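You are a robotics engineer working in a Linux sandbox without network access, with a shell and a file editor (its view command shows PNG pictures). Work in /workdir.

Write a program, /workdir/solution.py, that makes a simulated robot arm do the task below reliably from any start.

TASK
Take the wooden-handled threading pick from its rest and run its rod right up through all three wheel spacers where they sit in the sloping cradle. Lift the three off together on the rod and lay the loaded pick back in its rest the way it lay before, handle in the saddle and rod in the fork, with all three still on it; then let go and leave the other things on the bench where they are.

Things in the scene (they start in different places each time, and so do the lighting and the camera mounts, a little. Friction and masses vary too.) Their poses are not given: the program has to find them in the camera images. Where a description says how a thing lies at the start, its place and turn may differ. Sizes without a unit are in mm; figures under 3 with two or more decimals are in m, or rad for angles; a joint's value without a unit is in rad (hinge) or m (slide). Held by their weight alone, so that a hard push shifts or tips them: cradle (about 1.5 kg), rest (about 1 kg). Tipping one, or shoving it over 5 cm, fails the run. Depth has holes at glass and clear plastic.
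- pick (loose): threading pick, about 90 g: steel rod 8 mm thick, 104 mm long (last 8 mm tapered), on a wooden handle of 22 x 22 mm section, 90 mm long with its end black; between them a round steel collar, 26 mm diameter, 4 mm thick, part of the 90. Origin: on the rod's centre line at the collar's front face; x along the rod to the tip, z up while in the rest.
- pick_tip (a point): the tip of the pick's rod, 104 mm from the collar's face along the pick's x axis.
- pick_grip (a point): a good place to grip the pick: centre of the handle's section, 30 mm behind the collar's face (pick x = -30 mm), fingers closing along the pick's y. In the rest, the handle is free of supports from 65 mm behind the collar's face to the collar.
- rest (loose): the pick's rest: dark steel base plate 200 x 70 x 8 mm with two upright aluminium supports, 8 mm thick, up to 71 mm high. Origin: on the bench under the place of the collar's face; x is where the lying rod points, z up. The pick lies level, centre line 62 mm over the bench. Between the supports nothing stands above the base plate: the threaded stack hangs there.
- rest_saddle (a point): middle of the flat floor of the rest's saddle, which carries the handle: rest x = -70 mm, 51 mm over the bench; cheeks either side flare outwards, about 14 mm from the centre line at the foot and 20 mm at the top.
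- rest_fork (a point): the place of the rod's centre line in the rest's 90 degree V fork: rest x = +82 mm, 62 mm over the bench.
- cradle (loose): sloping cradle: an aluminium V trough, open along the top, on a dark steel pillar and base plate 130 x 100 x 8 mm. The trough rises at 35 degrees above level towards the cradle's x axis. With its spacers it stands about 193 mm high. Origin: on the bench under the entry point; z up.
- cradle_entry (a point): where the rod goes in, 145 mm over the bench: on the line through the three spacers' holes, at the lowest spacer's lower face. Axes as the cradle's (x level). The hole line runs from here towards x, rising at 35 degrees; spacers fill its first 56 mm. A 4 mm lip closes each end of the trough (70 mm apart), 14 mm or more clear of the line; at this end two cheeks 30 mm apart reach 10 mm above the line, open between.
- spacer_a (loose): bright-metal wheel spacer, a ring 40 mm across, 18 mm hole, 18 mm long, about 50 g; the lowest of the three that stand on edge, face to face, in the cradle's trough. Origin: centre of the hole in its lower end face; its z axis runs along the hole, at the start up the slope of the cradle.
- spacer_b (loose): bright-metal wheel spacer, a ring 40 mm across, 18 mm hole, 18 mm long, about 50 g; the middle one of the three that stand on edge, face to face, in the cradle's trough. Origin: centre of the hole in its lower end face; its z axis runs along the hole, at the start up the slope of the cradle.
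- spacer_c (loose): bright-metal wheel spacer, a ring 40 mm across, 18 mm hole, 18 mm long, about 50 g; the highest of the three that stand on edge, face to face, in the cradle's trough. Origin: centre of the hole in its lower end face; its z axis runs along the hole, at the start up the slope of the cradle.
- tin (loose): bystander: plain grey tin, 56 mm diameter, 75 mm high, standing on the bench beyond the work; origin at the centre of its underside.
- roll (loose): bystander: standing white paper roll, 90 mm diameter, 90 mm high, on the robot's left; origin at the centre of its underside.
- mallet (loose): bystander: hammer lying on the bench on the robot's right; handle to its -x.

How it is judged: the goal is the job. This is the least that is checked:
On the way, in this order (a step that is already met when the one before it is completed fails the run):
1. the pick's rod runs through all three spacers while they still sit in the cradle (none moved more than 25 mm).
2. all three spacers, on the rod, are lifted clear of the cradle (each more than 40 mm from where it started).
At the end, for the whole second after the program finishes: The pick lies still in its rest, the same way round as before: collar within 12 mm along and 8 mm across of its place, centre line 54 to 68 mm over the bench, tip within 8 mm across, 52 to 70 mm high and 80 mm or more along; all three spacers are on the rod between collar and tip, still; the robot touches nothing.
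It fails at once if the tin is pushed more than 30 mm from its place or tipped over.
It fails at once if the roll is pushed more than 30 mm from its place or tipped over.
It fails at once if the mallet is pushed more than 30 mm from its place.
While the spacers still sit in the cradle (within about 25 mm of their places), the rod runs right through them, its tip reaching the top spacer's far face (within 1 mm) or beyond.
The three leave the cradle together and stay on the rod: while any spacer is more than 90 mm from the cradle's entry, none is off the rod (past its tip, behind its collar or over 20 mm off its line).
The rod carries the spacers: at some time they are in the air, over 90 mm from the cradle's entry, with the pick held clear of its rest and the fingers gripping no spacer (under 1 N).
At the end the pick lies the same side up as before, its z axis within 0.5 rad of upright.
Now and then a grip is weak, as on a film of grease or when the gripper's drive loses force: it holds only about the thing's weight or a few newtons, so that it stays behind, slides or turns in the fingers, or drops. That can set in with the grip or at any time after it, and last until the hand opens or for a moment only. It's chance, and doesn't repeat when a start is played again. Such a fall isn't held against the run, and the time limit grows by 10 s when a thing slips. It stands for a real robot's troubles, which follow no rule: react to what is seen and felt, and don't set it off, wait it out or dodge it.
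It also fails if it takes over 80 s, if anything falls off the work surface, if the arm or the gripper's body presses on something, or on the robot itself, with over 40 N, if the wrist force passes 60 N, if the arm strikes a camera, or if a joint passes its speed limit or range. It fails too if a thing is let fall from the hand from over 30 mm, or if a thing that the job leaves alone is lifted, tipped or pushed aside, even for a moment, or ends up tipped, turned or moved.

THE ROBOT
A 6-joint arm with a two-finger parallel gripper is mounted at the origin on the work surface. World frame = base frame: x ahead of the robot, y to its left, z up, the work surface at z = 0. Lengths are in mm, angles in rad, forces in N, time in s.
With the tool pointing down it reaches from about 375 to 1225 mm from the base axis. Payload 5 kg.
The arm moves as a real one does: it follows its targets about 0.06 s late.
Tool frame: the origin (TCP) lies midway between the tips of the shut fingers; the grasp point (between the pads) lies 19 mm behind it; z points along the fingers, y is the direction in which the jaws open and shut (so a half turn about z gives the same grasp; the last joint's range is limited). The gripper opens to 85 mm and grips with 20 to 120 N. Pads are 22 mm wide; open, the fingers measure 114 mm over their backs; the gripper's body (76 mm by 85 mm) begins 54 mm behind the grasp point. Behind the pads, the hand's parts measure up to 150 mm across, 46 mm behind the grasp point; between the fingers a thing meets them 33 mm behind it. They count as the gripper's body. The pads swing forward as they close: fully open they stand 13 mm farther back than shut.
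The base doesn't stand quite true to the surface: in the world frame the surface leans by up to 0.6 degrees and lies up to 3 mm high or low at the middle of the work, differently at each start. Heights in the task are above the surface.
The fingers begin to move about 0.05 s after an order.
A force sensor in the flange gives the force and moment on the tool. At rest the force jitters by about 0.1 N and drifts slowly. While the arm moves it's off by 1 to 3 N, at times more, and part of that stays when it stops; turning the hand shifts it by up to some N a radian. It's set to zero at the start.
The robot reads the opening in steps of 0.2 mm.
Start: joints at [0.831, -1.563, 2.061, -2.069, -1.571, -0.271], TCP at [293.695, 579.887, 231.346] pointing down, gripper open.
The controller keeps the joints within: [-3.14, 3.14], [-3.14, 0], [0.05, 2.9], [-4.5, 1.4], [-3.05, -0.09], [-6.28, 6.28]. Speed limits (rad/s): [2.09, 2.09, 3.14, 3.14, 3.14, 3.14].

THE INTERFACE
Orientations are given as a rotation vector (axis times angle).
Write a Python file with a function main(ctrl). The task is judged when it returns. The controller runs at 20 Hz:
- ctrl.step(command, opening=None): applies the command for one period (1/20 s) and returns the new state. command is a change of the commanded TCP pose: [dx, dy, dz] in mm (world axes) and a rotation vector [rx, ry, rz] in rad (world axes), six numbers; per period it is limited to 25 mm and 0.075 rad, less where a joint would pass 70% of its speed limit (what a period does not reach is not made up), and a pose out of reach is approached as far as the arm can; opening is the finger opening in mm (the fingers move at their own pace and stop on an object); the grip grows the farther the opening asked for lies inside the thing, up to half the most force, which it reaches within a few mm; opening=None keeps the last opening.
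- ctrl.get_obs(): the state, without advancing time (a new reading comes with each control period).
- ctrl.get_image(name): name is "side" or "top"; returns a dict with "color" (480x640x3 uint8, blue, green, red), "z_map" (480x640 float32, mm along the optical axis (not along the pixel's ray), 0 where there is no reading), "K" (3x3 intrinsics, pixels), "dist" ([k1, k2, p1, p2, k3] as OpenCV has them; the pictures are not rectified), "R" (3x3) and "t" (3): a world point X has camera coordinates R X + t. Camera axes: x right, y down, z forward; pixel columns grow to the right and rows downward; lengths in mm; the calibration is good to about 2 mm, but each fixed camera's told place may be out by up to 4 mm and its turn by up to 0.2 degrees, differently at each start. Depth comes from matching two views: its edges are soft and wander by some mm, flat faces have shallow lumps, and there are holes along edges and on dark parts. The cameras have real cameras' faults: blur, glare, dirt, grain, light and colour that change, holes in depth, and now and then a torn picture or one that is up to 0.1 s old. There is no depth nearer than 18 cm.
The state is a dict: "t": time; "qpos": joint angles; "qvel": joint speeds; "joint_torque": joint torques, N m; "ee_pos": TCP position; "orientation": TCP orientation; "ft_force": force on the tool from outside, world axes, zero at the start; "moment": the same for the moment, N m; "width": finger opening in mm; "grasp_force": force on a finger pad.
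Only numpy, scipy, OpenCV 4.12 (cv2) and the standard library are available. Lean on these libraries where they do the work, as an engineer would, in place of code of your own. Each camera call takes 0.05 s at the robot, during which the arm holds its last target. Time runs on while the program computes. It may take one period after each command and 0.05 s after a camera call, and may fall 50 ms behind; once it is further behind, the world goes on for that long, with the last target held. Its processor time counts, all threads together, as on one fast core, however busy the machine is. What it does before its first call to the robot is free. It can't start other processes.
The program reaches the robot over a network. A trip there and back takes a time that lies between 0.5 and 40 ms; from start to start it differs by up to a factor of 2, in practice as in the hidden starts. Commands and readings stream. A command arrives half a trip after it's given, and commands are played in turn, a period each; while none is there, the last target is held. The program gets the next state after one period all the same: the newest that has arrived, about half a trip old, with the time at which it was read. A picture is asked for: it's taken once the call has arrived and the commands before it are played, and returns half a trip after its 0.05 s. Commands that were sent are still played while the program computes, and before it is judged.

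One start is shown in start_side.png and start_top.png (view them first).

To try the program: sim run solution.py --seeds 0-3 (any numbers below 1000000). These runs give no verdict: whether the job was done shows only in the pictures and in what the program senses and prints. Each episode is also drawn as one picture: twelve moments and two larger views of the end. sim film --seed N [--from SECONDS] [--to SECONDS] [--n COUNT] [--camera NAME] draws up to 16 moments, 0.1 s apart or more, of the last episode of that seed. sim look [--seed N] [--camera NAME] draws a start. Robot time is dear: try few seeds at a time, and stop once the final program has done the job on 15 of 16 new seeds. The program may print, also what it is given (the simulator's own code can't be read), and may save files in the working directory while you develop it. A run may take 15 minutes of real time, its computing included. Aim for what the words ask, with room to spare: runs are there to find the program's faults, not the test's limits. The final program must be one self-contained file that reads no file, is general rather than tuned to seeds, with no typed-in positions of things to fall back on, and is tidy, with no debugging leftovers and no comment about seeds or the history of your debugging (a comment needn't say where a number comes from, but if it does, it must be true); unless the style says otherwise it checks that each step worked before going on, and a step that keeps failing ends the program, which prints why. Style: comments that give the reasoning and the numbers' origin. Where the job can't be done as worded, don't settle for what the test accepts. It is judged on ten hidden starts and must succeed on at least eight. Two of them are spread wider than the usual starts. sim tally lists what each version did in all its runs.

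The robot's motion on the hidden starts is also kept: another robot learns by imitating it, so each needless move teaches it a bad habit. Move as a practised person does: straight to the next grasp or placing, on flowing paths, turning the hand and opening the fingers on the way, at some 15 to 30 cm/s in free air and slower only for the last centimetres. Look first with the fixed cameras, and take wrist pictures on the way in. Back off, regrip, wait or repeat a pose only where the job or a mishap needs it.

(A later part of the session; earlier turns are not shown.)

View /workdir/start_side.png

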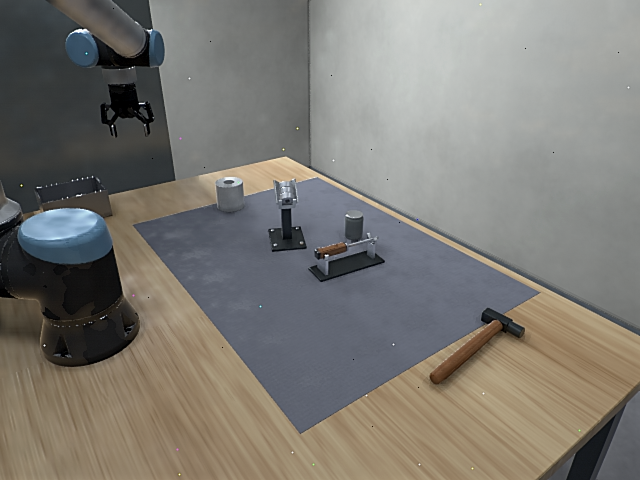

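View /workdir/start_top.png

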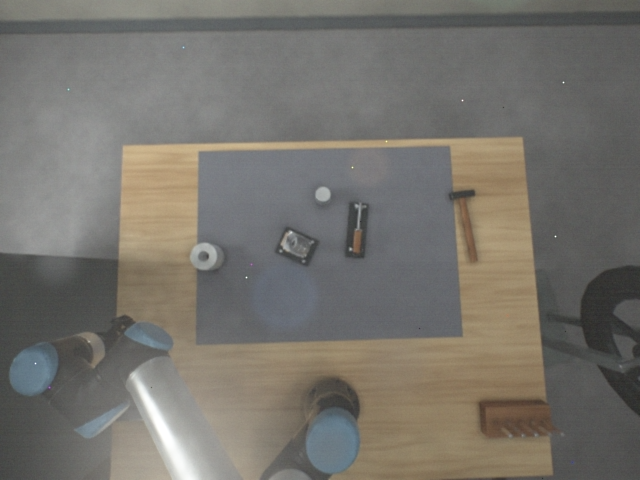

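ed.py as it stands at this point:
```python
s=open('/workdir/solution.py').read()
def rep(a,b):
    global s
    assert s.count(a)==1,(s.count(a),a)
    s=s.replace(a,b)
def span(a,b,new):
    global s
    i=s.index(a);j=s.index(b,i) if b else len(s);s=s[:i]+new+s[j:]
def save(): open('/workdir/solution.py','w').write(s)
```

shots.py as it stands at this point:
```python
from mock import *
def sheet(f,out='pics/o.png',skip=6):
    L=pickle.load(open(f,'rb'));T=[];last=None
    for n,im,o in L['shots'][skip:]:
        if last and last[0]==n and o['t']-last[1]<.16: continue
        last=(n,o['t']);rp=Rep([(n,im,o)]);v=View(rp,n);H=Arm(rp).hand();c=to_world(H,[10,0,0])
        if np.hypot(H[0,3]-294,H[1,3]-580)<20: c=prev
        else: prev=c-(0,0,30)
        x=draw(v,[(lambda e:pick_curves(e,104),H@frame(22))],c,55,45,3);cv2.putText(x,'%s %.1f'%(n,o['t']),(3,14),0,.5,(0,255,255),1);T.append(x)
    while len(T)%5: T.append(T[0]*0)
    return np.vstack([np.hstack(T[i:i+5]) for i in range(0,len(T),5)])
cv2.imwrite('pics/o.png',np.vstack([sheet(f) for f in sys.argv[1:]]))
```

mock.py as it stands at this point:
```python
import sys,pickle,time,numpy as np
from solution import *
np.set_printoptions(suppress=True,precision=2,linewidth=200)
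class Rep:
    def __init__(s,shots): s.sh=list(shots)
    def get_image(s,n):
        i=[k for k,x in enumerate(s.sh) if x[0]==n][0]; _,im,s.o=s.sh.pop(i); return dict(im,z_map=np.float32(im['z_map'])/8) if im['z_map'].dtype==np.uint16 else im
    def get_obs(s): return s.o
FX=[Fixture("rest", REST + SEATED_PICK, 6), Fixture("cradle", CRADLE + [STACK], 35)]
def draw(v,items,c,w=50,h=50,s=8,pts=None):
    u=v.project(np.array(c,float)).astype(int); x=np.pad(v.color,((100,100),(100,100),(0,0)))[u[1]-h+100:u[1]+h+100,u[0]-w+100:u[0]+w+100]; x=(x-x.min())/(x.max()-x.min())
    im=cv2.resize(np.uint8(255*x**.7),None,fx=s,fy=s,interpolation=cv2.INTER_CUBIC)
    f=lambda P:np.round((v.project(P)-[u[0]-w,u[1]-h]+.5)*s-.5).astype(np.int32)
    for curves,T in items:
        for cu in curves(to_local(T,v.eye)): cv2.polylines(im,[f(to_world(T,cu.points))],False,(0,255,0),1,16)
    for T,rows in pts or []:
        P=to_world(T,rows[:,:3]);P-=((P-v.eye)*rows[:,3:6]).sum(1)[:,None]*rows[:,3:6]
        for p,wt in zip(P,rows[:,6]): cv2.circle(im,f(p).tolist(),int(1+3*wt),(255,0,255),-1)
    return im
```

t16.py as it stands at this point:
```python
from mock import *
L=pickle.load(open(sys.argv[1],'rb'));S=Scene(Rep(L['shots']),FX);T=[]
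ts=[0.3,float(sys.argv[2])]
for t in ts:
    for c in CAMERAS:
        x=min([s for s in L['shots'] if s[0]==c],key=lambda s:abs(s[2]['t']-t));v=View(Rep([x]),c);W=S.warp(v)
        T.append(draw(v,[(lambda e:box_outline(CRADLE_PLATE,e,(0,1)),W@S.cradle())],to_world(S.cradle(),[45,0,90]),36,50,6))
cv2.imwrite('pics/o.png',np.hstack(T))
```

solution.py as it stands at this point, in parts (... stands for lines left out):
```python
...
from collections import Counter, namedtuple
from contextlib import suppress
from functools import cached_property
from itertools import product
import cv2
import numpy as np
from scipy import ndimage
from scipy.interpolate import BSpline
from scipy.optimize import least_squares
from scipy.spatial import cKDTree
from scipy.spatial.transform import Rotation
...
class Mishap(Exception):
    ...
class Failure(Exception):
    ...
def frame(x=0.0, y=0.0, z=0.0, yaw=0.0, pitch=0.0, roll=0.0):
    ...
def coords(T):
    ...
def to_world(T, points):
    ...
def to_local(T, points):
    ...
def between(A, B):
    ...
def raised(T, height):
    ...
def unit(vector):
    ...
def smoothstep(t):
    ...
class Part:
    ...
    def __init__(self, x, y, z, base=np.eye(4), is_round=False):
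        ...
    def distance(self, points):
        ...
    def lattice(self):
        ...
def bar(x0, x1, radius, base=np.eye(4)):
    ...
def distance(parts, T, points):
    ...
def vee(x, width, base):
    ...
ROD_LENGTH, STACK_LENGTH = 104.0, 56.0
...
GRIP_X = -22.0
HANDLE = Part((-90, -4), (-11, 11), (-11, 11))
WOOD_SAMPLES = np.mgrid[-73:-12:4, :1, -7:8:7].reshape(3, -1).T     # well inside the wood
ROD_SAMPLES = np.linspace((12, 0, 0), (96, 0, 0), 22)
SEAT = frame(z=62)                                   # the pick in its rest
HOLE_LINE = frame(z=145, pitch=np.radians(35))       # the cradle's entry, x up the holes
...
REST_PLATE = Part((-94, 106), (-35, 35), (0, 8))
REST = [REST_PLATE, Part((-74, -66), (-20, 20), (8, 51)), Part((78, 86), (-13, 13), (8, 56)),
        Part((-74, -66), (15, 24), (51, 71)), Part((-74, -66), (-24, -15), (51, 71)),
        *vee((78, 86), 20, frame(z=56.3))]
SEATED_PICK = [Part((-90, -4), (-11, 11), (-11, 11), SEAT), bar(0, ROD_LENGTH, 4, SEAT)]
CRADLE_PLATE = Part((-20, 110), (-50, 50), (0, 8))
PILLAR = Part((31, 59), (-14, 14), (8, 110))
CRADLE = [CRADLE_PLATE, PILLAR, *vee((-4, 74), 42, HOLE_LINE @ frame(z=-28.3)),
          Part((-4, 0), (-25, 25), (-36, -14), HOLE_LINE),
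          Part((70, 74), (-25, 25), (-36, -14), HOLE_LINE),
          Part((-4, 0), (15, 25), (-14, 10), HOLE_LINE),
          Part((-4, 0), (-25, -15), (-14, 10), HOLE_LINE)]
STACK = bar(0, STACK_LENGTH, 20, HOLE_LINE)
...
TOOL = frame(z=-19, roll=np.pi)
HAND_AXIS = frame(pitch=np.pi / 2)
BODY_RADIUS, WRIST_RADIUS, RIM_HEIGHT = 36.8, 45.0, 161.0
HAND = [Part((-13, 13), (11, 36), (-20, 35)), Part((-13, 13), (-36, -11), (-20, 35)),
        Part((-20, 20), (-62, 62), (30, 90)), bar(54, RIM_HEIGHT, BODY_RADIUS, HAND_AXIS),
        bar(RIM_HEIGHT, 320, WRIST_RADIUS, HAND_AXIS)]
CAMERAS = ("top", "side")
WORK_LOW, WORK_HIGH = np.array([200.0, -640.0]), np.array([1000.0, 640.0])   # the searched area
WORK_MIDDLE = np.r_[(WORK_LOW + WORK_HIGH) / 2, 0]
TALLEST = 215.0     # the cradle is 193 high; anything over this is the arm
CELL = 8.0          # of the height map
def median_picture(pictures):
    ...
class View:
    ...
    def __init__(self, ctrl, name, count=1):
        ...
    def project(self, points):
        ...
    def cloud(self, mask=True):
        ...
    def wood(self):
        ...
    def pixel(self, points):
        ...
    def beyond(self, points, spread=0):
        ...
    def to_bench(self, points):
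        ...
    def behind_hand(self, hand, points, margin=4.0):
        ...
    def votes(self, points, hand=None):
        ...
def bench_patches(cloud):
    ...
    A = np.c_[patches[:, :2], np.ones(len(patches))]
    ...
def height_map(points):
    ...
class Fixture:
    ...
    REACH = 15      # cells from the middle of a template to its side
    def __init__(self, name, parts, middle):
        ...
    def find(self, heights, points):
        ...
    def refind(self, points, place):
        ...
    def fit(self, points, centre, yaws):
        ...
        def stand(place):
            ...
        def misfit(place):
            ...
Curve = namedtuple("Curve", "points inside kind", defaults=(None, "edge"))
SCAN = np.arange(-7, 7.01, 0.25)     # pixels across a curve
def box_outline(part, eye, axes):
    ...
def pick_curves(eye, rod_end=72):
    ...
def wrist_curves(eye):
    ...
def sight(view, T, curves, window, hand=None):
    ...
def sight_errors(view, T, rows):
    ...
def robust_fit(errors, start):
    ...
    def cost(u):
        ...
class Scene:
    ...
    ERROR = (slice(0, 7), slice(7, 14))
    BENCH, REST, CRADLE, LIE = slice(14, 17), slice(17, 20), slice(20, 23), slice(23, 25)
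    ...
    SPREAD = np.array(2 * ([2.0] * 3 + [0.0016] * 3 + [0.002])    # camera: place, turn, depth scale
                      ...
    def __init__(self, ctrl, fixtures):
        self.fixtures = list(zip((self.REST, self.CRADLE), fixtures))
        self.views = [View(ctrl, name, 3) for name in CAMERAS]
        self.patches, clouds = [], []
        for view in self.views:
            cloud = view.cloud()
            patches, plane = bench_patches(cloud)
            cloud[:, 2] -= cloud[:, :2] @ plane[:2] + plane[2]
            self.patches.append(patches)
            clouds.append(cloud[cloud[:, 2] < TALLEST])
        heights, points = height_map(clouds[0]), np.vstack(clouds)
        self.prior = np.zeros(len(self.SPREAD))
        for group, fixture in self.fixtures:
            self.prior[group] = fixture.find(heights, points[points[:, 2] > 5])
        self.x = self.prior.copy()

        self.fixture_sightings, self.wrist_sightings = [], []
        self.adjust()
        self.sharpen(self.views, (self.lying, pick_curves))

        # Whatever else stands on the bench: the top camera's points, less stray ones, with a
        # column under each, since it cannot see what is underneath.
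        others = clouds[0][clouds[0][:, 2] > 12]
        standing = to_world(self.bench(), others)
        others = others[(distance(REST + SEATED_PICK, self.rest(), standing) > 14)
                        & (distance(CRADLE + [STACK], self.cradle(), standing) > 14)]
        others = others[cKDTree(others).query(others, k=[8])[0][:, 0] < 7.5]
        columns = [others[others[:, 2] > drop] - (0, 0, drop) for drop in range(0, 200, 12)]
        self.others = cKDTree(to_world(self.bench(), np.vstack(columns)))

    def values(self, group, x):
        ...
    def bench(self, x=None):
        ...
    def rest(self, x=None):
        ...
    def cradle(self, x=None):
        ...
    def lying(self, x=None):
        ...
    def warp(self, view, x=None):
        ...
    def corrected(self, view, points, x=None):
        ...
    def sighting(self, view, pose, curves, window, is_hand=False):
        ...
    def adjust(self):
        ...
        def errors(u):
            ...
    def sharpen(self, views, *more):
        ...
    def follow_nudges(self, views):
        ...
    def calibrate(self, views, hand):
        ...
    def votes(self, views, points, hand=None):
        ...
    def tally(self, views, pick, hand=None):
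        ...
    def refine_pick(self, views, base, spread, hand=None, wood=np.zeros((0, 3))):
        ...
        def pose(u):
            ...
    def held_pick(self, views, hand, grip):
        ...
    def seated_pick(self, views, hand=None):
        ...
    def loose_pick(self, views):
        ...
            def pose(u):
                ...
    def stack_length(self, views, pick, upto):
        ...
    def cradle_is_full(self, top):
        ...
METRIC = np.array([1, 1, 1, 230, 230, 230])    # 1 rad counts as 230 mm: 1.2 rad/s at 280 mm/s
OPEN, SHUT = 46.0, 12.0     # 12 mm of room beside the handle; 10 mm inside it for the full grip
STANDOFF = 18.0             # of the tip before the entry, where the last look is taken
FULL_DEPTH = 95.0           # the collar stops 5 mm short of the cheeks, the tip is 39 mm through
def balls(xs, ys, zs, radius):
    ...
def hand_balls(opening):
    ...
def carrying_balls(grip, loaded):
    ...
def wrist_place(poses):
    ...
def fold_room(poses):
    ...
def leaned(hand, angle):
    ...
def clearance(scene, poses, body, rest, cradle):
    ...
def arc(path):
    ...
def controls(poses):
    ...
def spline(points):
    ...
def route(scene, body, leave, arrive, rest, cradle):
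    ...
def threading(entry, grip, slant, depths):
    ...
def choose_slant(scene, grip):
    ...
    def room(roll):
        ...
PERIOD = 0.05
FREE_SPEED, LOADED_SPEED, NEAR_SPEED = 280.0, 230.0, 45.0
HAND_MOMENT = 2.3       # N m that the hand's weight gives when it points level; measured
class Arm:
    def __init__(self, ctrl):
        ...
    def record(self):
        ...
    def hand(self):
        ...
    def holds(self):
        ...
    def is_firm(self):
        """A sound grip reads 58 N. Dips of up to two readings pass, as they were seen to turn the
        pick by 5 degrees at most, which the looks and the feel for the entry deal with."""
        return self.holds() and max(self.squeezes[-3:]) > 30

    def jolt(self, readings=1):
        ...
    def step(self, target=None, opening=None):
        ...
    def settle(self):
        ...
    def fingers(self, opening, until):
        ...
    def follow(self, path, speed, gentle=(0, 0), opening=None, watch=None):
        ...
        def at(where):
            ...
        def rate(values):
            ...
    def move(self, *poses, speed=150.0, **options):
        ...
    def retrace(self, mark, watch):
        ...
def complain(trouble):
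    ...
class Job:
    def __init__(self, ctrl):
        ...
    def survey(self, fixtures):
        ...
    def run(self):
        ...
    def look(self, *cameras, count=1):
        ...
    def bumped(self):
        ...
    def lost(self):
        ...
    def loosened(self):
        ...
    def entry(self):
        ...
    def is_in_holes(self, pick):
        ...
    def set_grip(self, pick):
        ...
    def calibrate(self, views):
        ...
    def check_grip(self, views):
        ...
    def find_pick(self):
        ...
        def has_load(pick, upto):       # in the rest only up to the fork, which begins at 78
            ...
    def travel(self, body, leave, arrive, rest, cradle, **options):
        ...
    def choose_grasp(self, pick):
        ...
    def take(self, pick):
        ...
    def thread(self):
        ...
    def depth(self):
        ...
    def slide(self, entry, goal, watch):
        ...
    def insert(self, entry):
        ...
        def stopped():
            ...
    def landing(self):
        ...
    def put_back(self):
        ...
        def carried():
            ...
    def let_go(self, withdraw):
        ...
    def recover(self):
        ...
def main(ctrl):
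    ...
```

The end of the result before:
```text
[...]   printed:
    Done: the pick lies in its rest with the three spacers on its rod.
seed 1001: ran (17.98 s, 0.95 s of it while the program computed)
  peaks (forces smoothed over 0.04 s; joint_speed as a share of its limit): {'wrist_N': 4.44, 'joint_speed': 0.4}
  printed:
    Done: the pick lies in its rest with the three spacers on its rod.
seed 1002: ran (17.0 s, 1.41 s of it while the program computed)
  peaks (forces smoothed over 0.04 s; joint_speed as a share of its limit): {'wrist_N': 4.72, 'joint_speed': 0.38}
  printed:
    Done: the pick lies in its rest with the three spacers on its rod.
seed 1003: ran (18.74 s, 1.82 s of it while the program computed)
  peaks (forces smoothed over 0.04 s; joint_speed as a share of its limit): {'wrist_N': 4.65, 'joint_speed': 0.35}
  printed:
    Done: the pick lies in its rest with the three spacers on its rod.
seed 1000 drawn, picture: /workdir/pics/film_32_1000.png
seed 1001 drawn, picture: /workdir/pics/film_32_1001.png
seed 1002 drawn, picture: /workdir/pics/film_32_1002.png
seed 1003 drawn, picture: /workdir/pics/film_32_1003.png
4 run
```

```bash
cd /workdir && cat > ends.py <<'E'
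import sys,glob,cv2,numpy as np,os
T=[]
for s in sys.argv[1:]:
    f=max(glob.glob(f'pics/film_*_{s}.png'),key=os.path.getmtime);im=cv2.imread(f)[675:]
    a=im[100:360,120:480];b=im[130:390,720:1080];x=cv2.resize(np.hstack([a,b]),None,fx=1.35,fy=1.35,interpolation=cv2.INTER_CUBIC);cv2.putText(x,s,(5,22),0,.7,(0,255,255),2);T.append(x)
if len(T)%2:T.append(T[0]*0)
cv2.imwrite('pics/o.png',np.vstack([np.hstack(T[i:i+2]) for i in range(0,len(T),2)]))
E
python ends.py 1000 1001 1002 1003; for n in 368 445 1007 1065 1085; do sed -n "${n}p" solution.py; done
```

View /workdir/pics/o.png

```text
            curves += [Curve(line + (x, 0, 0), 11 * normal + (-43, 0, 0), "wood") for x in (-82, -4)]
    """Minimise errors(u), in standard deviations and with a Cauchy loss, under a unit prior on u."""
        self.nudged = False         # whether rest or cradle may no longer stand where they were seen
        return np.linalg.norm(tip - T[:3, 0] * tip[0] / T[0, 0]) < 12     # where it passes the entry
        """Where the pick is now that the hand is empty, and whether it lies properly in its rest."""
```

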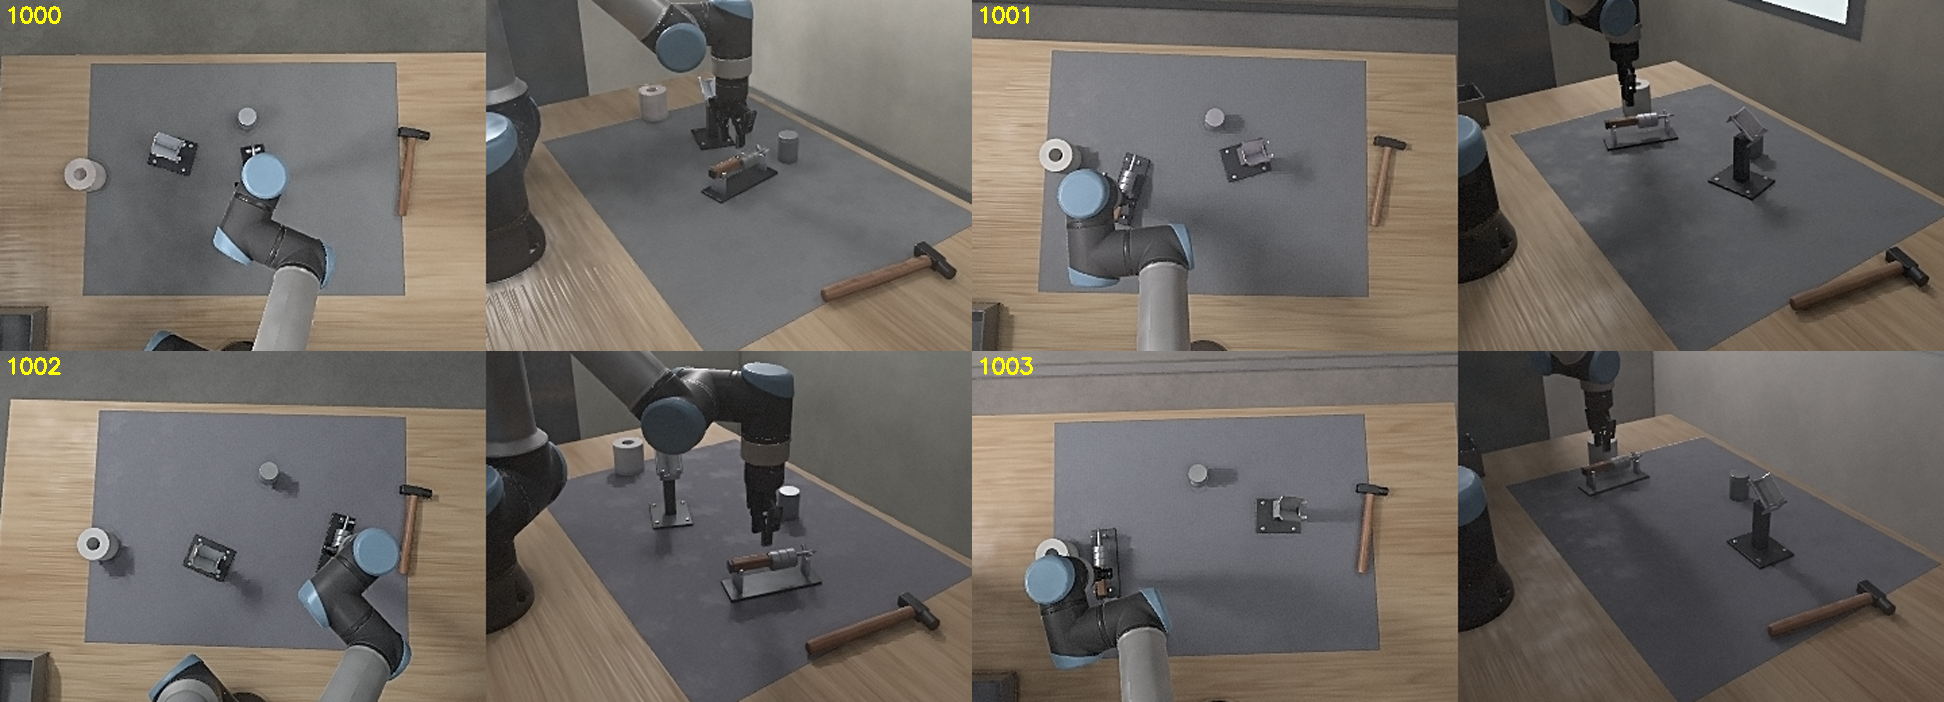

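```bash
cd /workdir && cat > e1.py <<'E'
from ed import *
rep('''            curves += [Curve(line + (x, 0, 0), 11 * normal + (-43, 0, 0), "wood") for x in (-82, -4)]''','''            middle = 11 * normal + (-43, 0, 0)
            curves += [Curve(line + (x, 0, 0), middle, "wood") for x in (-82, -4)]''')
rep("Minimise errors(u), in standard deviations and with a Cauchy loss, under a unit prior on u.","Minimise errors(u), in standard deviations, with a Cauchy loss and a unit prior on u.")
rep("# whether rest or cradle may no longer stand where they were seen","# whether rest or cradle may have moved since they were seen")
rep("< 12     # where it passes the entry","< 12     # the rod at the entry")
rep("Where the pick is now that the hand is empty, and whether it lies properly in its rest.","With the hand empty: where the pick is, and whether it lies properly in its rest.")
rep('''        """A sound grip reads 58 N. Dips of up to two readings pass, as they were seen to turn the
        pick by 5 degrees at most, which the looks and the feel for the entry deal with."""''','''        """Whether the pads press as they should: a sound grip reads 58 N.

        Dips of up to two readings pass, as they were seen to turn the pick by 5 degrees at most,
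        which the looks and the feel for the entry deal with.
        """''')
rep("        self.views = [View(ctrl, name, 3) for name in CAMERAS]\n        self.patches","        self.views = [View(ctrl, name, 3) for name in CAMERAS]\n        self.patches")
save()
E
python e1.py; awk 'length>100{print FNR": "length}' solution.py; python - <<'E'
import ast,re,collections
s=open('/workdir/solution.py').read();t=ast.parse(s)
w=collections.Counter(re.findall(r'\w+',s))
for n in ast.walk(t):
    if isinstance(n,(ast.FunctionDef,ast.ClassDef)) and w[n.name]<2: print('unused def',n.name)
    if isinstance(n,ast.Name) and isinstance(n.ctx,ast.Store) and w[n.id]<2: print('unused',n.id)
    if isinstance(n,ast.Attribute) and isinstance(n.ctx,ast.Store) and w[n.attr]<2: print('unused attr',n.attr)
    if isinstance(n,ast.alias) and w[(n.asname or n.name)]<2: print('imp',n.name)
    if isinstance(n,ast.FunctionDef):
        st={x.id for x in ast.walk(n) if isinstance(x,ast.Name) and isinstance(x.ctx,ast.Store)}|{a.arg for a in n.args.args};ld={x.id for x in ast.walk(n) if isinstance(x,ast.Name) and isinstance(x.ctx,ast.Load)}
        if st-ld-{'_','self'}: print(n.name,st-ld-{'_'})
E
grep -n -i "seed\|debug\|last_\|todo" solution.py; sed -n '/^class Job/,$p' solution.py
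```

```text
unused def main
class Job:
    def __init__(self, ctrl):
        fixtures = [Fixture("rest", REST + SEATED_PICK, 6), Fixture("cradle", CRADLE + [STACK], 35)]
        self.ctrl = ctrl
        self.arm = Arm(ctrl)
        self.lookout = self.arm.target      # from the start pose the arm hides nothing
        self.scene = self.survey(fixtures)
        self.grip = None            # the pick's pose in the hand while it is held
        self.sound = False          # whether that grip is firm and known well enough to thread with
        self.loaded = False         # whether the spacers have left the cradle on the rod
        self.taken_mark = None      # the length of the arm's trail when it took the pick
        self.slant = None           # the way into the holes, from the stand-off until lifted clear
        self.bare_moment = None     # the wrist moment before the rod went in
        self.nudged = False         # whether rest or cradle may have moved since they were seen

    def survey(self, fixtures):
        for _ in range(3):
            try:
                return Scene(self.ctrl, fixtures)
            except Mishap as mishap:
                reason = mishap
        raise Failure(reason)

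    def run(self):
        pick, mishaps = self.scene.lying(), Counter()
        for _ in range(10):
            try:
                if self.grip is None:
                    self.take(pick)
                if self.sound and not self.loaded:
                    self.thread()
                self.put_back()
            except Mishap as mishap:
                print(f"{self.arm.state['t']:.1f} s: {mishap}")
                self.recover()
                mishaps[str(mishap)] += 1
                if mishaps[str(mishap)] == 4:
                    raise Failure(f"four times {mishap}") from mishap
            if self.grip is None:
                pick, seated = self.find_pick()
                if seated and self.loaded:
                    return
        raise Failure("ten tries went wrong")

    # -- What is seen and felt

    def look(self, *cameras, count=1):
        self.arm.settle()
        return [View(self.ctrl, name, count) for name in cameras]

    def bumped(self):
        # One reading alone has to be higher, as the spacers tap on the collar when they are lifted.
        if self.arm.jolt(2) > 10 or self.arm.jolt() > 25:
            self.nudged = True
            return "the hand ran into something"
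        return None

    def lost(self):
        return self.bumped() if self.arm.holds() else "the pick slipped out of the fingers"

    def loosened(self):
        return self.lost() or (None if self.arm.is_firm() else "the grip went weak")

    def entry(self):
        return self.scene.cradle() @ HOLE_LINE

    def is_in_holes(self, pick):
        T = between(self.entry(), pick)
        tip = to_world(T, (ROD_LENGTH, 0, 0))
        if not 2 < tip[0] < ROD_LENGTH + 5 or T[0, 0] < 0.85:
            return False
        return np.linalg.norm(tip - T[:3, 0] * tip[0] / T[0, 0]) < 12     # the rod at the entry

    def set_grip(self, pick):
        """Note the pose in the hand of a pick that lay at `pick`; the pads set y, yaw and roll."""
        x, _, z, _, pitch, _ = coords(between(self.arm.trail[self.taken_mark - 1], pick))
        self.grip = frame(x, z=z, pitch=pitch)

    def calibrate(self, views):
        """Correct the cameras, and with them the belief of where the pick lay when it was taken."""
        lay = between(self.scene.rest(), self.arm.trail[self.taken_mark - 1] @ self.grip)
        self.scene.calibrate(views, self.arm.hand())
        self.set_grip(self.scene.rest() @ lay)

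    def check_grip(self, views):
        """Update the pick's pose in the hand, and say by how far its tip has moved."""
        before = self.grip
        self.grip = self.scene.held_pick(views, self.arm.hand(), before)
        return np.linalg.norm((self.grip - before) @ (ROD_LENGTH, 0, 0, 1))

    def find_pick(self):
        """With the hand empty: where the pick is, and whether it lies properly in its rest."""
        arm, scene = self.arm, self.scene

        def has_load(pick, upto):       # in the rest only up to the fork, which begins at 78
            return scene.stack_length(views, pick, upto) > 44     # three cover 54 mm, two 36

        views = self.look("side")
        pick = scene.seated_pick(views, arm.hand())
        if pick is not None and (has_load(pick, 76) if self.loaded else not self.nudged):
            return pick, True

        if self.travel(hand_balls(OPEN), [arm.target, arm.target @ frame(z=60)], [self.lookout],
                       REST + SEATED_PICK, CRADLE + [STACK]):
            arm.move(raised(arm.target, 100), self.lookout)
        for _ in range(2):
            views = self.look(*CAMERAS, count=3)
            scene.follow_nudges(views)
            self.nudged = False
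            pick = scene.seated_pick(views)
            seated = pick is not None
            pick = pick if seated else scene.loose_pick(views)
            if pick is not None:
                break
        else:
            raise Failure("cannot find the pick")
        self.loaded = not (scene.cradle_is_full(views[0]) or self.is_in_holes(pick))
        if self.loaded and not has_load(pick, 76 if seated else ROD_LENGTH):
            raise Failure("a spacer is neither in the cradle nor on the rod")
        return pick, seated

    # -- The steps

    def travel(self, body, leave, arrive, rest, cradle, **options):
        options = {"speed": FREE_SPEED, "watch": self.bumped, **options}
        return self.arm.follow(route(self.scene, body, leave, arrive, rest, cradle), **options)

    def choose_grasp(self, pick):
        """The usual grasp, or for a pick that has fallen somewhere tight the nearest with room.

        The hand comes down its own axis, so that line has to be clear as well. Gripping higher
        keeps the fingertips off the bench: 16 mm up the pads still cover half the handle. More
        than 22 mm further back they would come down on the saddle's cheeks.
        """
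        lean = min(0, 0.6 - coords(pick)[4])        # no further back than it leans to thread
        options = []
        for roll, tilt, back, lift in product((0, 0.2, -0.2), (0, 0.35, -0.35), (0, 22),
                                              (0, 6, 11, 16)):
            hand = pick @ frame(GRIP_X - back, roll=roll) @ frame(pitch=lean + tilt) @ frame(z=lift)
            way_in = [coords(hand @ frame(z=height)) for height in range(0, 120, 15)]
            gaps = clearance(self.scene, way_in, hand_balls(OPEN), REST, CRADLE)
            options.append((min(gaps[0] - 2, gaps[1:].min() - 5), hand))
            if options[-1][0] > 0:
                return hand
        self.nudged = True
        return max(options, key=lambda option: option[0])[1]

    def take(self, pick):
        arm, scene = self.arm, self.scene
        hand = self.choose_grasp(pick)
        if np.linalg.norm(hand[:3, 3] - arm.target[:3, 3]) < 20:     # the fingers are round it
            complain(arm.move(hand, watch=self.bumped))
        else:
            above = min(90, np.linalg.norm(hand[:3, 3] - arm.target[:3, 3]) / 2)
            complain(self.travel(hand_balls(OPEN), [arm.target],
                                 [hand @ frame(z=above), hand @ frame(z=above / 2), hand],
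                                 REST + SEATED_PICK, CRADLE + [STACK], gentle=(0, 5), opening=OPEN))
        arm.fingers(SHUT, lambda: arm.state["width"] < 33)
        first, self.taken_mark = self.taken_mark is None, len(arm.trail)
        self.set_grip(pick)
        # Only the rest or the holes fix the pick's pose well enough to thread from.
        in_rest = abs(coords(between(scene.rest() @ SEAT, pick)) * METRIC)[1:].max() < 5
        self.sound = in_rest or self.is_in_holes(pick)
        if first:       # the arm has to stand while the fingers close anyway
            self.calibrate([View(self.ctrl, "side")])
        if not arm.fingers(SHUT, lambda: arm.holds() and arm.squeezes[-1] > 30):
            raise Mishap("the fingers got no firm hold")

    def thread(self):
        """Bring the pick before the entry, unless it hangs there already, and run the rod in."""
        arm = self.arm
        slant = choose_slant(self.scene, self.grip)
        if not self.is_in_holes(arm.target @ self.grip):
            start = frame(*threading(self.entry(), self.grip, slant, [-STANDOFF])[0])
            complain(self.travel(carrying_balls(self.grip, False),
                                 [arm.target, raised(arm.target, 25), raised(arm.target, 50)],
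                                 [raised(start @ frame(-28), 45), start], REST, CRADLE + [STACK],
                                 gentle=(4, 2), watch=self.loosened))
        views = self.look(*CAMERAS)
        self.calibrate(views)
        if self.check_grip(views) > 10 and not self.is_in_holes(arm.target @ self.grip):
            raise Mishap("the pick has turned or slid in the fingers")
        self.slant = slant
        # If the tip is stopped, it has most likely sagged by less than the views can show.
        for height in (0, 6, 12):
            if self.insert(self.entry() @ frame(z=height)):
                return
            arm.settle()
        self.nudged = True
        raise Mishap("the rod will not go in")

    def depth(self):
        """How far the held pick's tip has passed the entry."""
        return to_world(between(self.entry(), self.arm.hand() @ self.grip), (ROD_LENGTH, 0, 0))[0]

    def slide(self, entry, goal, watch):
        """Run the tip along the holes' line to the depth `goal`, joining it in the first 10 mm."""
        depths = np.linspace(self.depth(), goal, 80)
        path = threading(entry, self.grip, self.slant, depths)
        offset = controls([frame(*path[0]), self.arm.target])[1] - path[0]
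        joining = np.clip(abs(goal - depths[0]), 0.1, 10)
        path += np.outer(1 - smoothstep(abs(depths - depths[0]) / joining), offset)
        slow = arc(path)[np.argmax(depths > 18)]        # until the taper is well inside
        return self.arm.follow(path, 100, gentle=(slow, 0), watch=watch)

    def insert(self, entry):
        """Run the rod up through the holes; if it is stopped, draw it back and return False."""
        arm = self.arm
        self.bare_moment, bare_force = np.mean(arm.moments[-2:], axis=0), arm.forces[-1]
        from_outside = self.depth() < 0

        def stopped():
            # Shoving the spacers takes only some 1.5 N, which the force's noise hides; 170 mm
            # from the sensor it makes 0.25 N m, and the moment's noise was measured at 0.01.
            # Once the tip is in, a spacer may rub or ride on the rod.
            entering = from_outside and -6 < self.depth() < 12
            moment_limit, force_limit = (0.16, 4.5) if entering else (0.7, 8.0)
            load = np.maximum(
                np.linalg.norm(arm.moments[-2:] - self.bare_moment, axis=1) / moment_limit,
                np.linalg.norm(arm.forces[-2:] - bare_force, axis=1) / force_limit)
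            return "stopped" if load.min() > 1 or load[-1] > 3 else self.loosened()

        trouble = self.slide(entry, FULL_DEPTH, stopped)
        if trouble != "stopped":
            complain(trouble)
        elif self.depth() < FULL_DEPTH - 15:        # later it is only the collar at the cheeks
            print(f"{arm.state['t']:.1f} s: the rod was stopped {self.depth():.0f} mm in")
            complain(self.slide(entry, -STANDOFF, self.lost))
            return False
        if not from_outside:        # at the start of this the pick still leaned on something
            arm.settle()
            self.bare_moment = arm.moments[-1]
        return True

    def landing(self):
        """The hand's poses over the rest and in it."""
        seat = self.scene.rest() @ SEAT
        pitch = coords(self.grip)[4]
        # The hand leans to make up for a pick that has turned, as far as the wrist stays off the
        # shoulder. The rest of the turn is undone by the fork, which the rod then meets first.
        for lean in np.linspace(-pitch, min(-pitch, 0), 6):
            grip = frame(pitch=-lean - pitch) @ self.grip
            down = raised(seat, 0.5) @ np.linalg.inv(grip)      # 0.5 mm high so as not to press
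            droop = -(pitch + lean)
            hover = raised(down @ frame(pitch=0.15), 35 + 120 * np.sin(droop))
            if fold_room([coords(hover), coords(down)]).min() > -15 and (self.loaded or lean < 0.6):
                break
        return hover, down

    def put_back(self):
        """Carry the pick, and the spacers if it is in them, to its rest and let go."""
        arm = self.arm
        start = arm.target
        lifting = self.sound and not self.loaded
        if lifting:
            # Square to the holes, since the cheeks bar the way back and the top lip the way on.
            leave = [frame(*self.entry()[:3, 2] * lift) @ start for lift in (0, 25, 50, 66, 80)]
        else:
            # With a load, tip up a little, so that the spacers run back to the collar.
            tip_up = np.clip(0.2 - coords(start @ self.grip)[4], 0, 0.5) if self.loaded else 0
            leave = [start, start @ frame(z=30), leaned(start @ frame(z=70), tip_up)]
        firm = arm.is_firm()

        def carried():
            if lifting and not self.loaded:
                # Once clear of the cheeks, after some 35 mm, the three were measured to add
                # 0.25 N m; a pick that turns in the fingers instead adds next to nothing.
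                lift = np.linalg.norm(arm.hand()[:3, 3] - start[:3, 3])
                added = np.median(arm.moments[-3:], axis=0)[1] - self.bare_moment[1]
                self.loaded = lift > 35 and added > 0.12
                if lift > 56 and not self.loaded:
                    return "the spacers did not come up with the rod"
            return self.loosened() if firm else self.lost()

        with_load = lifting or self.loaded
        hover, _ = self.landing()
        # A loaded pick in a weak grip was seen to tip by 40 degrees before it came to a stop, so
        # the hand stays leaned back until it is over the rest.
        over = leaned(raised(hover, 45), max(0, 0.45 - coords(hover)[4]) * with_load)
        complain(self.travel(carrying_balls(self.grip, with_load), leave, [over, hover],
                             REST, CRADLE if with_load else CRADLE + [STACK],
                             speed=LOADED_SPEED, gentle=(8, 0), watch=carried))
        moved = self.check_grip(self.look("side"))
        self.slant = None
        complain(self.lost())

        hover, down = self.landing()
        force = arm.forces[-1]
        touched = arm.move(*([hover] if moved > 10 else []), raised(down, 14), down, gentle=(0, 8),
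                           watch=lambda: np.linalg.norm(arm.forces[-1] - force) > 12)
        arm.step(arm.hand() if touched else None)
        self.let_go(withdraw=self.loaded)

    def let_go(self, withdraw):
        arm = self.arm
        arm.fingers(OPEN, lambda: arm.state["width"] > 36)
        self.grip = None
        if withdraw:
            arm.move(arm.target @ frame(z=35), raised(arm.target @ frame(z=35), 35), speed=200)

    def recover(self):
        """Leave the hand either open, or clear of the cradle with the pick in a known pose."""
        arm = self.arm
        self.sound = False
        if self.grip is not None and arm.holds() and not self.loaded:
            moved = arm.target[:3, 3] - arm.trail[self.taken_mark - 1][:3, 3]
            if self.slant is not None:
                self.slide(self.entry(), -STANDOFF, self.lost)
            elif np.linalg.norm(moved) < 40:        # still over the place where it lay
                arm.retrace(self.taken_mark, self.bumped)
                self.grip = None
        self.slant = None
        if self.grip is not None and arm.holds():
            self.check_grip(self.look(*CAMERAS))
        if self.grip is None or not arm.holds():
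            self.let_go(withdraw=False)


def main(ctrl):
    try:
        Job(ctrl).run()
        print("Done: the pick lies in its rest with the three spacers on its rod.")
    except Failure as failure:
        print(f"Stopped: {failure}.")
```

```bash
cd /workdir && md5sum solution.py && sim run solution.py --seeds 2000-2003 | grep -v "drawn\|printed:" && python ends.py 2000 2001 2002 2003
```

View /workdir/pics/o.png

```text
9b77e5e24a5d21e407b1bd4f301fd860  solution.py
seed 2000: ran (17.02 s, 1.91 s of it while the program computed)
  peaks (forces smoothed over 0.04 s; joint_speed as a share of its limit): {'wrist_N': 4.21, 'joint_speed': 0.4}
    Done: the pick lies in its rest with the three spacers on its rod.
seed 2001: ran (23.79 s, 2.35 s of it while the program computed)
  peaks (forces smoothed over 0.04 s; joint_speed as a share of its limit): {'wrist_N': 26.6, 'joint_speed': 0.37}
    Done: the pick lies in its rest with the three spacers on its rod.
seed 2002: ran (16.22 s, 0.66 s of it while the program computed)
  peaks (forces smoothed over 0.04 s; joint_speed as a share of its limit): {'wrist_N': 5.25, 'joint_speed': 0.4}
    Done: the pick lies in its rest with the three spacers on its rod.
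seed 2003: ran (16.5 s, 0.43 s of it while the program computed)
  peaks (forces smoothed over 0.04 s; joint_speed as a share of its limit): {'wrist_N': 4.3, 'joint_speed': 0.35}
    Done: the pick lies in its rest with the three spacers on its rod.
4 run
```

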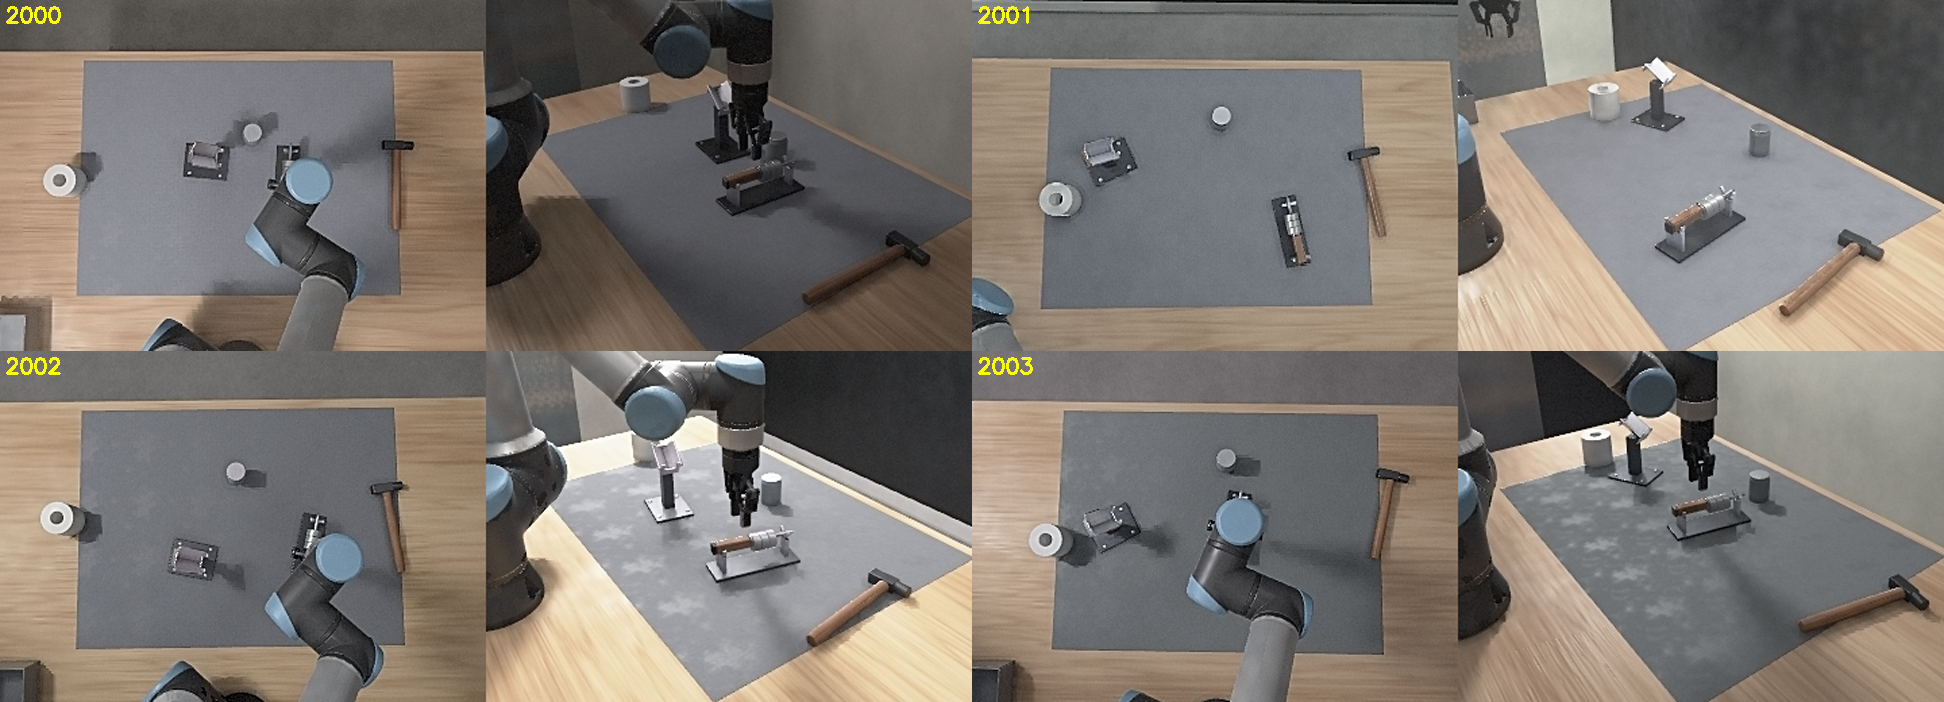

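```bash
cd /workdir && export OPENBLAS_NUM_THREADS=1; cat solution.py wrap.py > dev.py; sim run dev.py --seeds 2001 | cut -c1-300; f=$(ls -t data/r*.pkl | head -1); python pl.py $f; python shots.py $f; sim film --seed 2001 --from 14 --to 17 --n 12 --camera side
```

View /workdir/pics/pl.png

View /workdir/pics/o.png

```text
seed 2001: ran (18.9 s, 1.67 s of it while the program computed)
  peaks (forces smoothed over 0.04 s; joint_speed as a share of its limit): {'wrist_N': 45.0, 'joint_speed': 0.37}
  printed:
     cal entry moved [-3.41  1.44 -1.06] [14]
     cal entry moved [ 0.46 -0.18 -0.78] [3, 8]
      grip now [20.3  -0.32  1.07] (np.int64(58), np.int64(3))
     slant [0. 4. 0.] grip [20.3  -0.   -0.32  0.    0.02  0.  ] cradle [654.59 245.89   2.  ] rest [ 428.01 -240.79    0.2 ]
     seated True []
     stack 49.44307040766776
    Done: the pick lies in its rest with the three spacers on its rod.
     dips [] 0
    LOG /workdir/data/r14878.pkl [('take', 0), ('cal', 5.7), ('cal', 9.1), ('insert', 9.1), ('put_back', 11.4), ('let_go', 16.3), ('find_pick', 17.2)]
seed 2001 drawn, picture: /workdir/pics/film_37_2001.png
1 run
picture: /workdir/pics/part_2_2001.png
```

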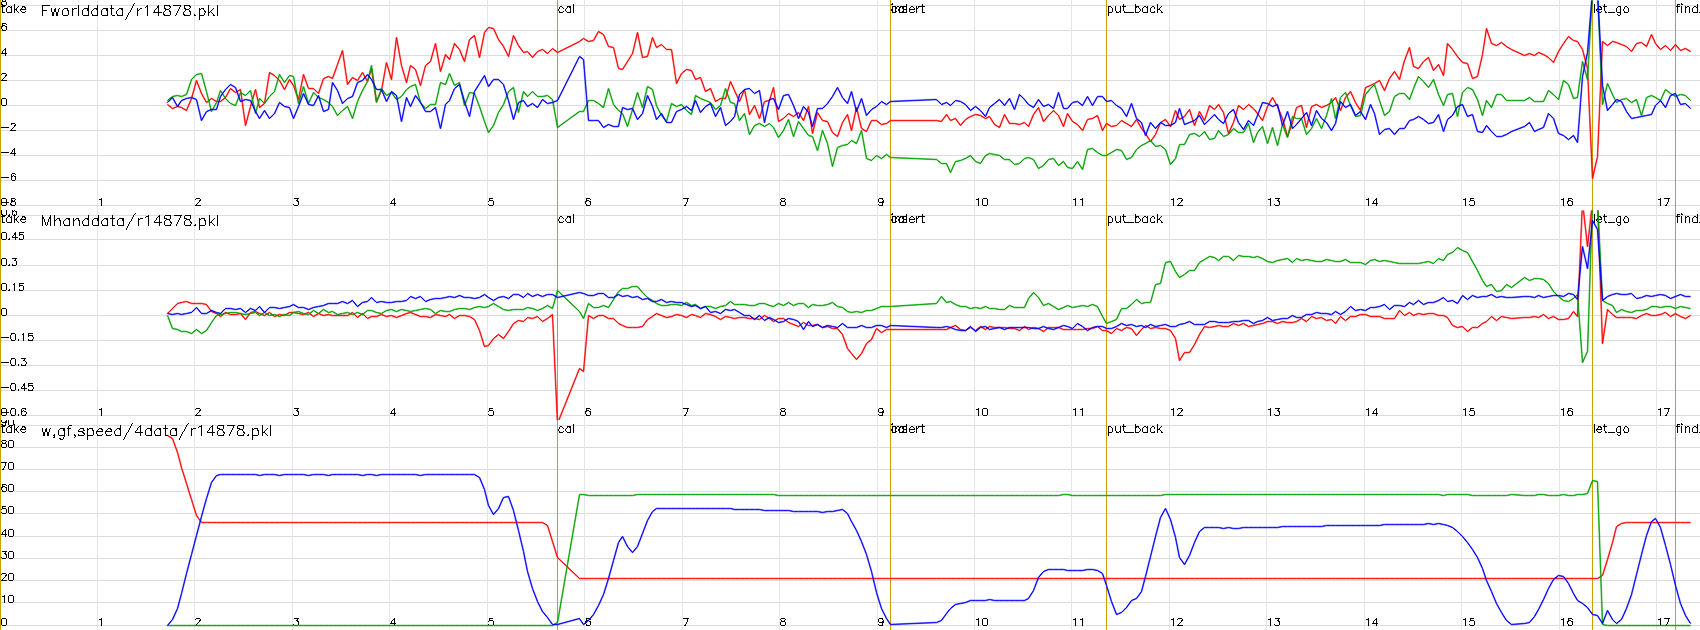

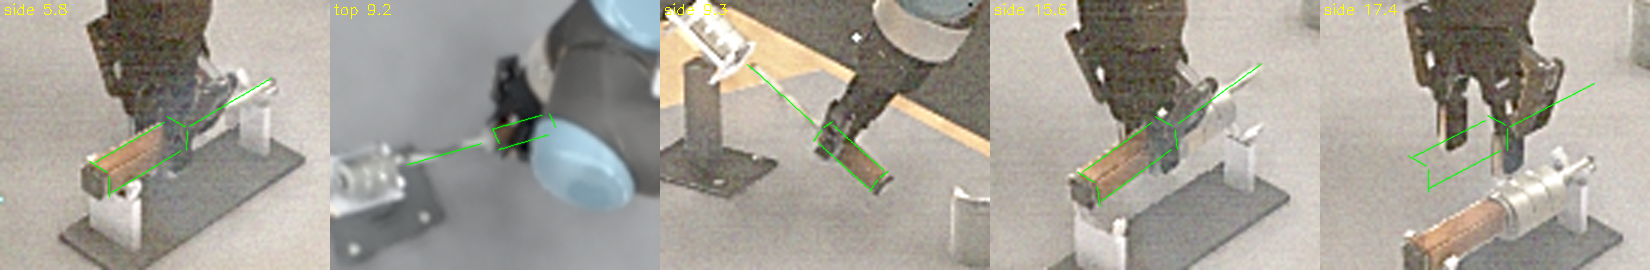

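```bash
cd /workdir && export OPENBLAS_NUM_THREADS=1; cat > t24.py <<'E'
from mock import *
import glob
def go(f,verbose):
    L=pickle.load(open(f,'rb'));rp=Rep(L['shots']);S=Scene(rp,FX);r0=S.rest()
    try:
        v=View(rp,'side');H0=Arm(rp).hand();S.calibrate([v],H0);r1=S.rest()
        V=[View(rp,n) for n in CAMERAS];S.calibrate(V,Arm(rp).hand());r2=S.rest()
    except IndexError: return
    k=[m for m in L['marks'] if m[0]=='let_go'][-1];O=L['obs'];i=[j for j,o in enumerate(O) if o['t']>=k[1]][0]
    c=lambda T:coords(T)*[1,1,1,57,57,57]
    print(f,len(L['marks']),'cal1',c(between(r0,r1))[:4],'cal2',c(between(r0,r2))[:4],'landF',max(np.linalg.norm(o['ft_force']-O[i-10]['ft_force']) for o in O[i-6:i+4]).round(1))
    if verbose:
        for o in O[i-10:i+6]+[o for o in O if 5.5<o['t']<6.3]:
            rp.o=o;A=Arm(rp);print(round(o['t'],2),c(between(r2@SEAT,A.hand())),o['ft_force']@r2[:3,:3],A.moments[0],o['width'])
        v=View(Rep([L['shots'][-1]]),'side')
        for name,pose,cur in(('plate',S.rest,lambda e:box_outline(REST_PLATE,e,(0,1))),):
          for w in (S.views[1],v):
            _,_,rows=S.sighting(w,pose,cur,2.0);T=S.warp(w)@r2
            print(least_squares(lambda u:sight_errors(w,T@frame(u[0],u[1],0,u[2]/57),rows),np.zeros(3),loss='cauchy').x,len(rows))
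go('data/r14878.pkl',1)
for f in sorted(glob.glob('data/r*.pkl')): go(f,0)
E
python t24.py
```

```text
data/r14878.pkl 7 cal1 [-0.95 -2.87 -2.16 -0.01] cal2 [-0.78 -2.36 -2.52  0.03] landF 54.5
15.84 [-20.78  -0.04  31.13  -0.01   5.62   0.01] [ 4.01 -0.53 -1.79] [0.   0.21 0.1 ] 21.060000000000002
15.89 [-20.77  -0.04  27.89  -0.01   4.45   0.01] [ 3.93  0.37 -0.65] [-0.02  0.19  0.11] 21.060000000000002
15.94 [-20.75  -0.03  23.89  -0.01   3.12   0.01] [ 3.54  0.2  -1.06] [-0.01  0.14  0.12] 21.060000000000002
15.99 [-20.7   -0.01  19.48  -0.01   1.83   0.01] [ 4.29 -0.39 -2.28] [-0.03  0.11  0.11] 21.060000000000002
16.04 [-20.65   0.05  15.17   0.     0.76   0.02] [ 5.24  1.01 -2.44] [-0.03  0.09  0.11] 21.060000000000002
16.09 [-20.63   0.16  11.44   0.01  -0.     0.03] [ 5.72  0.53 -2.75] [-0.02  0.08  0.13] 21.060000000000002
16.14 [-20.61   0.23   8.62   0.01  -0.47   0.04] [ 5.13 -0.5  -2.41] [0.02 0.1  0.13] 21.060000000000002
16.19 [-20.61   0.29   6.44   0.01  -0.74   0.04] [ 5.07 -0.38 -3.01] [-0.01  0.13  0.1 ] 21.060000000000002
16.24 [-20.57   0.27   4.49   0.02  -0.92   0.03] [5.02 2.52 2.32] [ 0.76 -0.29  0.41] 21.060000000000002
16.29 [-20.51   0.26   2.89   0.02  -1.01   0.03] [3.3  1.42 4.23] [ 0.41 -0.22  0.28] 21.060000000000002
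16.34 [-20.23  -0.37   2.21   0.02  -1.02  -0.06] [-3.35 13.38 50.39] [3.58 1.68 0.57] 21.060000000000002
16.39 [-19.84  -1.1    2.24   0.02  -0.98  -0.15] [-1.98 11.32 45.09] [3.12 1.34 0.51] 21.060000000000002
16.44 [-19.8   -1.18   2.22   0.02  -0.97  -0.16] [ 4.96 -0.94  1.53] [-0.17  0.09  0.09] 22.500000000000004
16.49 [-20.28  -0.36   1.44   0.01  -1.04  -0.05] [ 5.04  0.72 -0.39] [0.03 0.07 0.11] 29.52
16.54 [-20.49   0.     1.11   0.01  -1.06  -0.01] [ 5.15 -0.21  0.08] [0.01 0.06 0.12] 36.900000000000006
16.59 [-20.56   0.07   1.02   0.    -1.07  -0.  ] [ 4.91 -0.76  0.47] [-0.02  0.02  0.13] 44.28
5.52 [-21.38   2.3    4.33   0.03   0.01   0.08] [ 4.35 -0.21 -0.19] [-0.01  0.03  0.12] 46.080000000000005
5.57 [-21.32   2.23   3.08   0.03   0.02   0.07] [ 4.46 -0.22  0.48] [-0.04  0.04  0.11] 46.080000000000005
5.62 [-21.32   2.23   2.41   0.03   0.02   0.07] [ 4.2  -0.07  0.1 ] [-0.02  0.06  0.12] 44.64000000000001
5.67 [-21.3    2.19   2.33   0.03   0.03   0.06] [ 4.53 -0.44  0.19] [0.   0.04 0.12] 37.62
5.72 [-21.28   2.14   2.37   0.03   0.03   0.05] [ 3.8  -2.56  0.32] [-0.65  0.15  0.11] 30.240000000000002
5.94 [-21.09   1.76   2.72   0.03   0.05   0.  ] [ 4.9  -1.55  3.89] [-0.32  0.02  0.13] 21.060000000000002
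5.99 [-21.09   1.74   2.73   0.03   0.05  -0.  ] [ 5.14 -1.59  3.62] [-0.34 -0.02  0.13] 21.060000000000002
6.04 [-21.2    1.98   3.03   0.03   0.04   0.03] [ 5.04 -0.61 -1.27] [-0.    0.07  0.12] 21.060000000000002
6.09 [-21.3    2.16   3.96   0.03   0.03   0.06] [ 5.13 -0.66 -1.27] [-0.02  0.04  0.11] 21.060000000000002
6.14 [-21.34   2.22   5.67   0.03   0.02   0.07] [ 5.79 -1.04 -1.26] [-0.    0.04  0.13] 21.060000000000002
6.19 [-21.36   2.28   8.41   0.03   0.02   0.08] [ 5.51 -1.31 -1.76] [-0.01  0.06  0.13] 21.060000000000002
6.24 [-21.34   2.33  12.56   0.05   0.02   0.09] [ 4.88  0.43 -1.58] [-0.02  0.04  0.11] 21.060000000000002
6.29 [-21.24   2.43  18.39   0.08   0.02   0.1 ] [ 4.55 -0.86 -1.75] [-0.02  0.09  0.11] 21.060000000000002
[ 0.38 -0.02  0.13] 13
[ 1.12  0.43 -0.3 ] 12
data/r13797.pkl 7 cal1 [-1.38 -0.07 -0.3   0.02] cal2 [-1.93 -1.19  0.07  0.03] landF 2.4
data/r14364.pkl 9 cal1 [-1.88  0.82  0.37  0.04] cal2 [-2.31  2.05  0.14  0.02] landF 19.0
data/r14878.pkl 7 cal1 [-0.95 -2.87 -2.16 -0.01] cal2 [-0.78 -2.36 -2.52  0.03] landF 54.5
data/r15644.pkl 7 cal1 [ 2.26 -1.53 -1.17 -0.04] cal2 [ 2.2   1.98 -2.37 -0.08] landF 24.3
data/r17920.pkl 16 cal1 [-1.15 -0.04 -0.16 -0.01] cal2 [-0.44  0.61 -0.67 -0.03] landF 3.7
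data/r20424.pkl 7 cal1 [-0.98  0.31 -0.41  0.  ] cal2 [-0.02  1.95 -1.76 -0.01] landF 25.7
data/r21199.pkl 7 cal1 [-3.63 -0.42 -1.36 -0.02] cal2 [-3.3  -0.3  -1.39 -0.02] landF 2.7
data/r36175.pkl 13 cal1 [-0.87  0.05 -0.48  0.01] cal2 [-1.61 -0.94 -0.05 -0.  ] landF 13.3
data/r4860.pkl 43 cal1 [ 2.02 -1.19 -0.07 -0.13] cal2 [ 2.22 -0.5  -0.84 -0.14] landF 2.1
data/r5171.pkl 7 cal1 [ 0.74 -2.01 -1.47 -0.01] cal2 [ 1.01 -1.03 -1.55 -0.  ] landF 3.6
data/r6816.pkl 14 cal1 [0.57 0.49 0.83 0.01] cal2 [ 0.3   0.61  0.68 -0.02] landF 1.6
data/r7871.pkl 7 cal1 [-1.1   0.91  0.34 -0.03] cal2 [-0.92  1.2   0.6  -0.03] landF 3.0
data/r9884.pkl 14 cal1 [-1.05  0.44  0.04 -0.02] cal2 [-0.84  1.02  1.11 -0.03] landF 3.4
```

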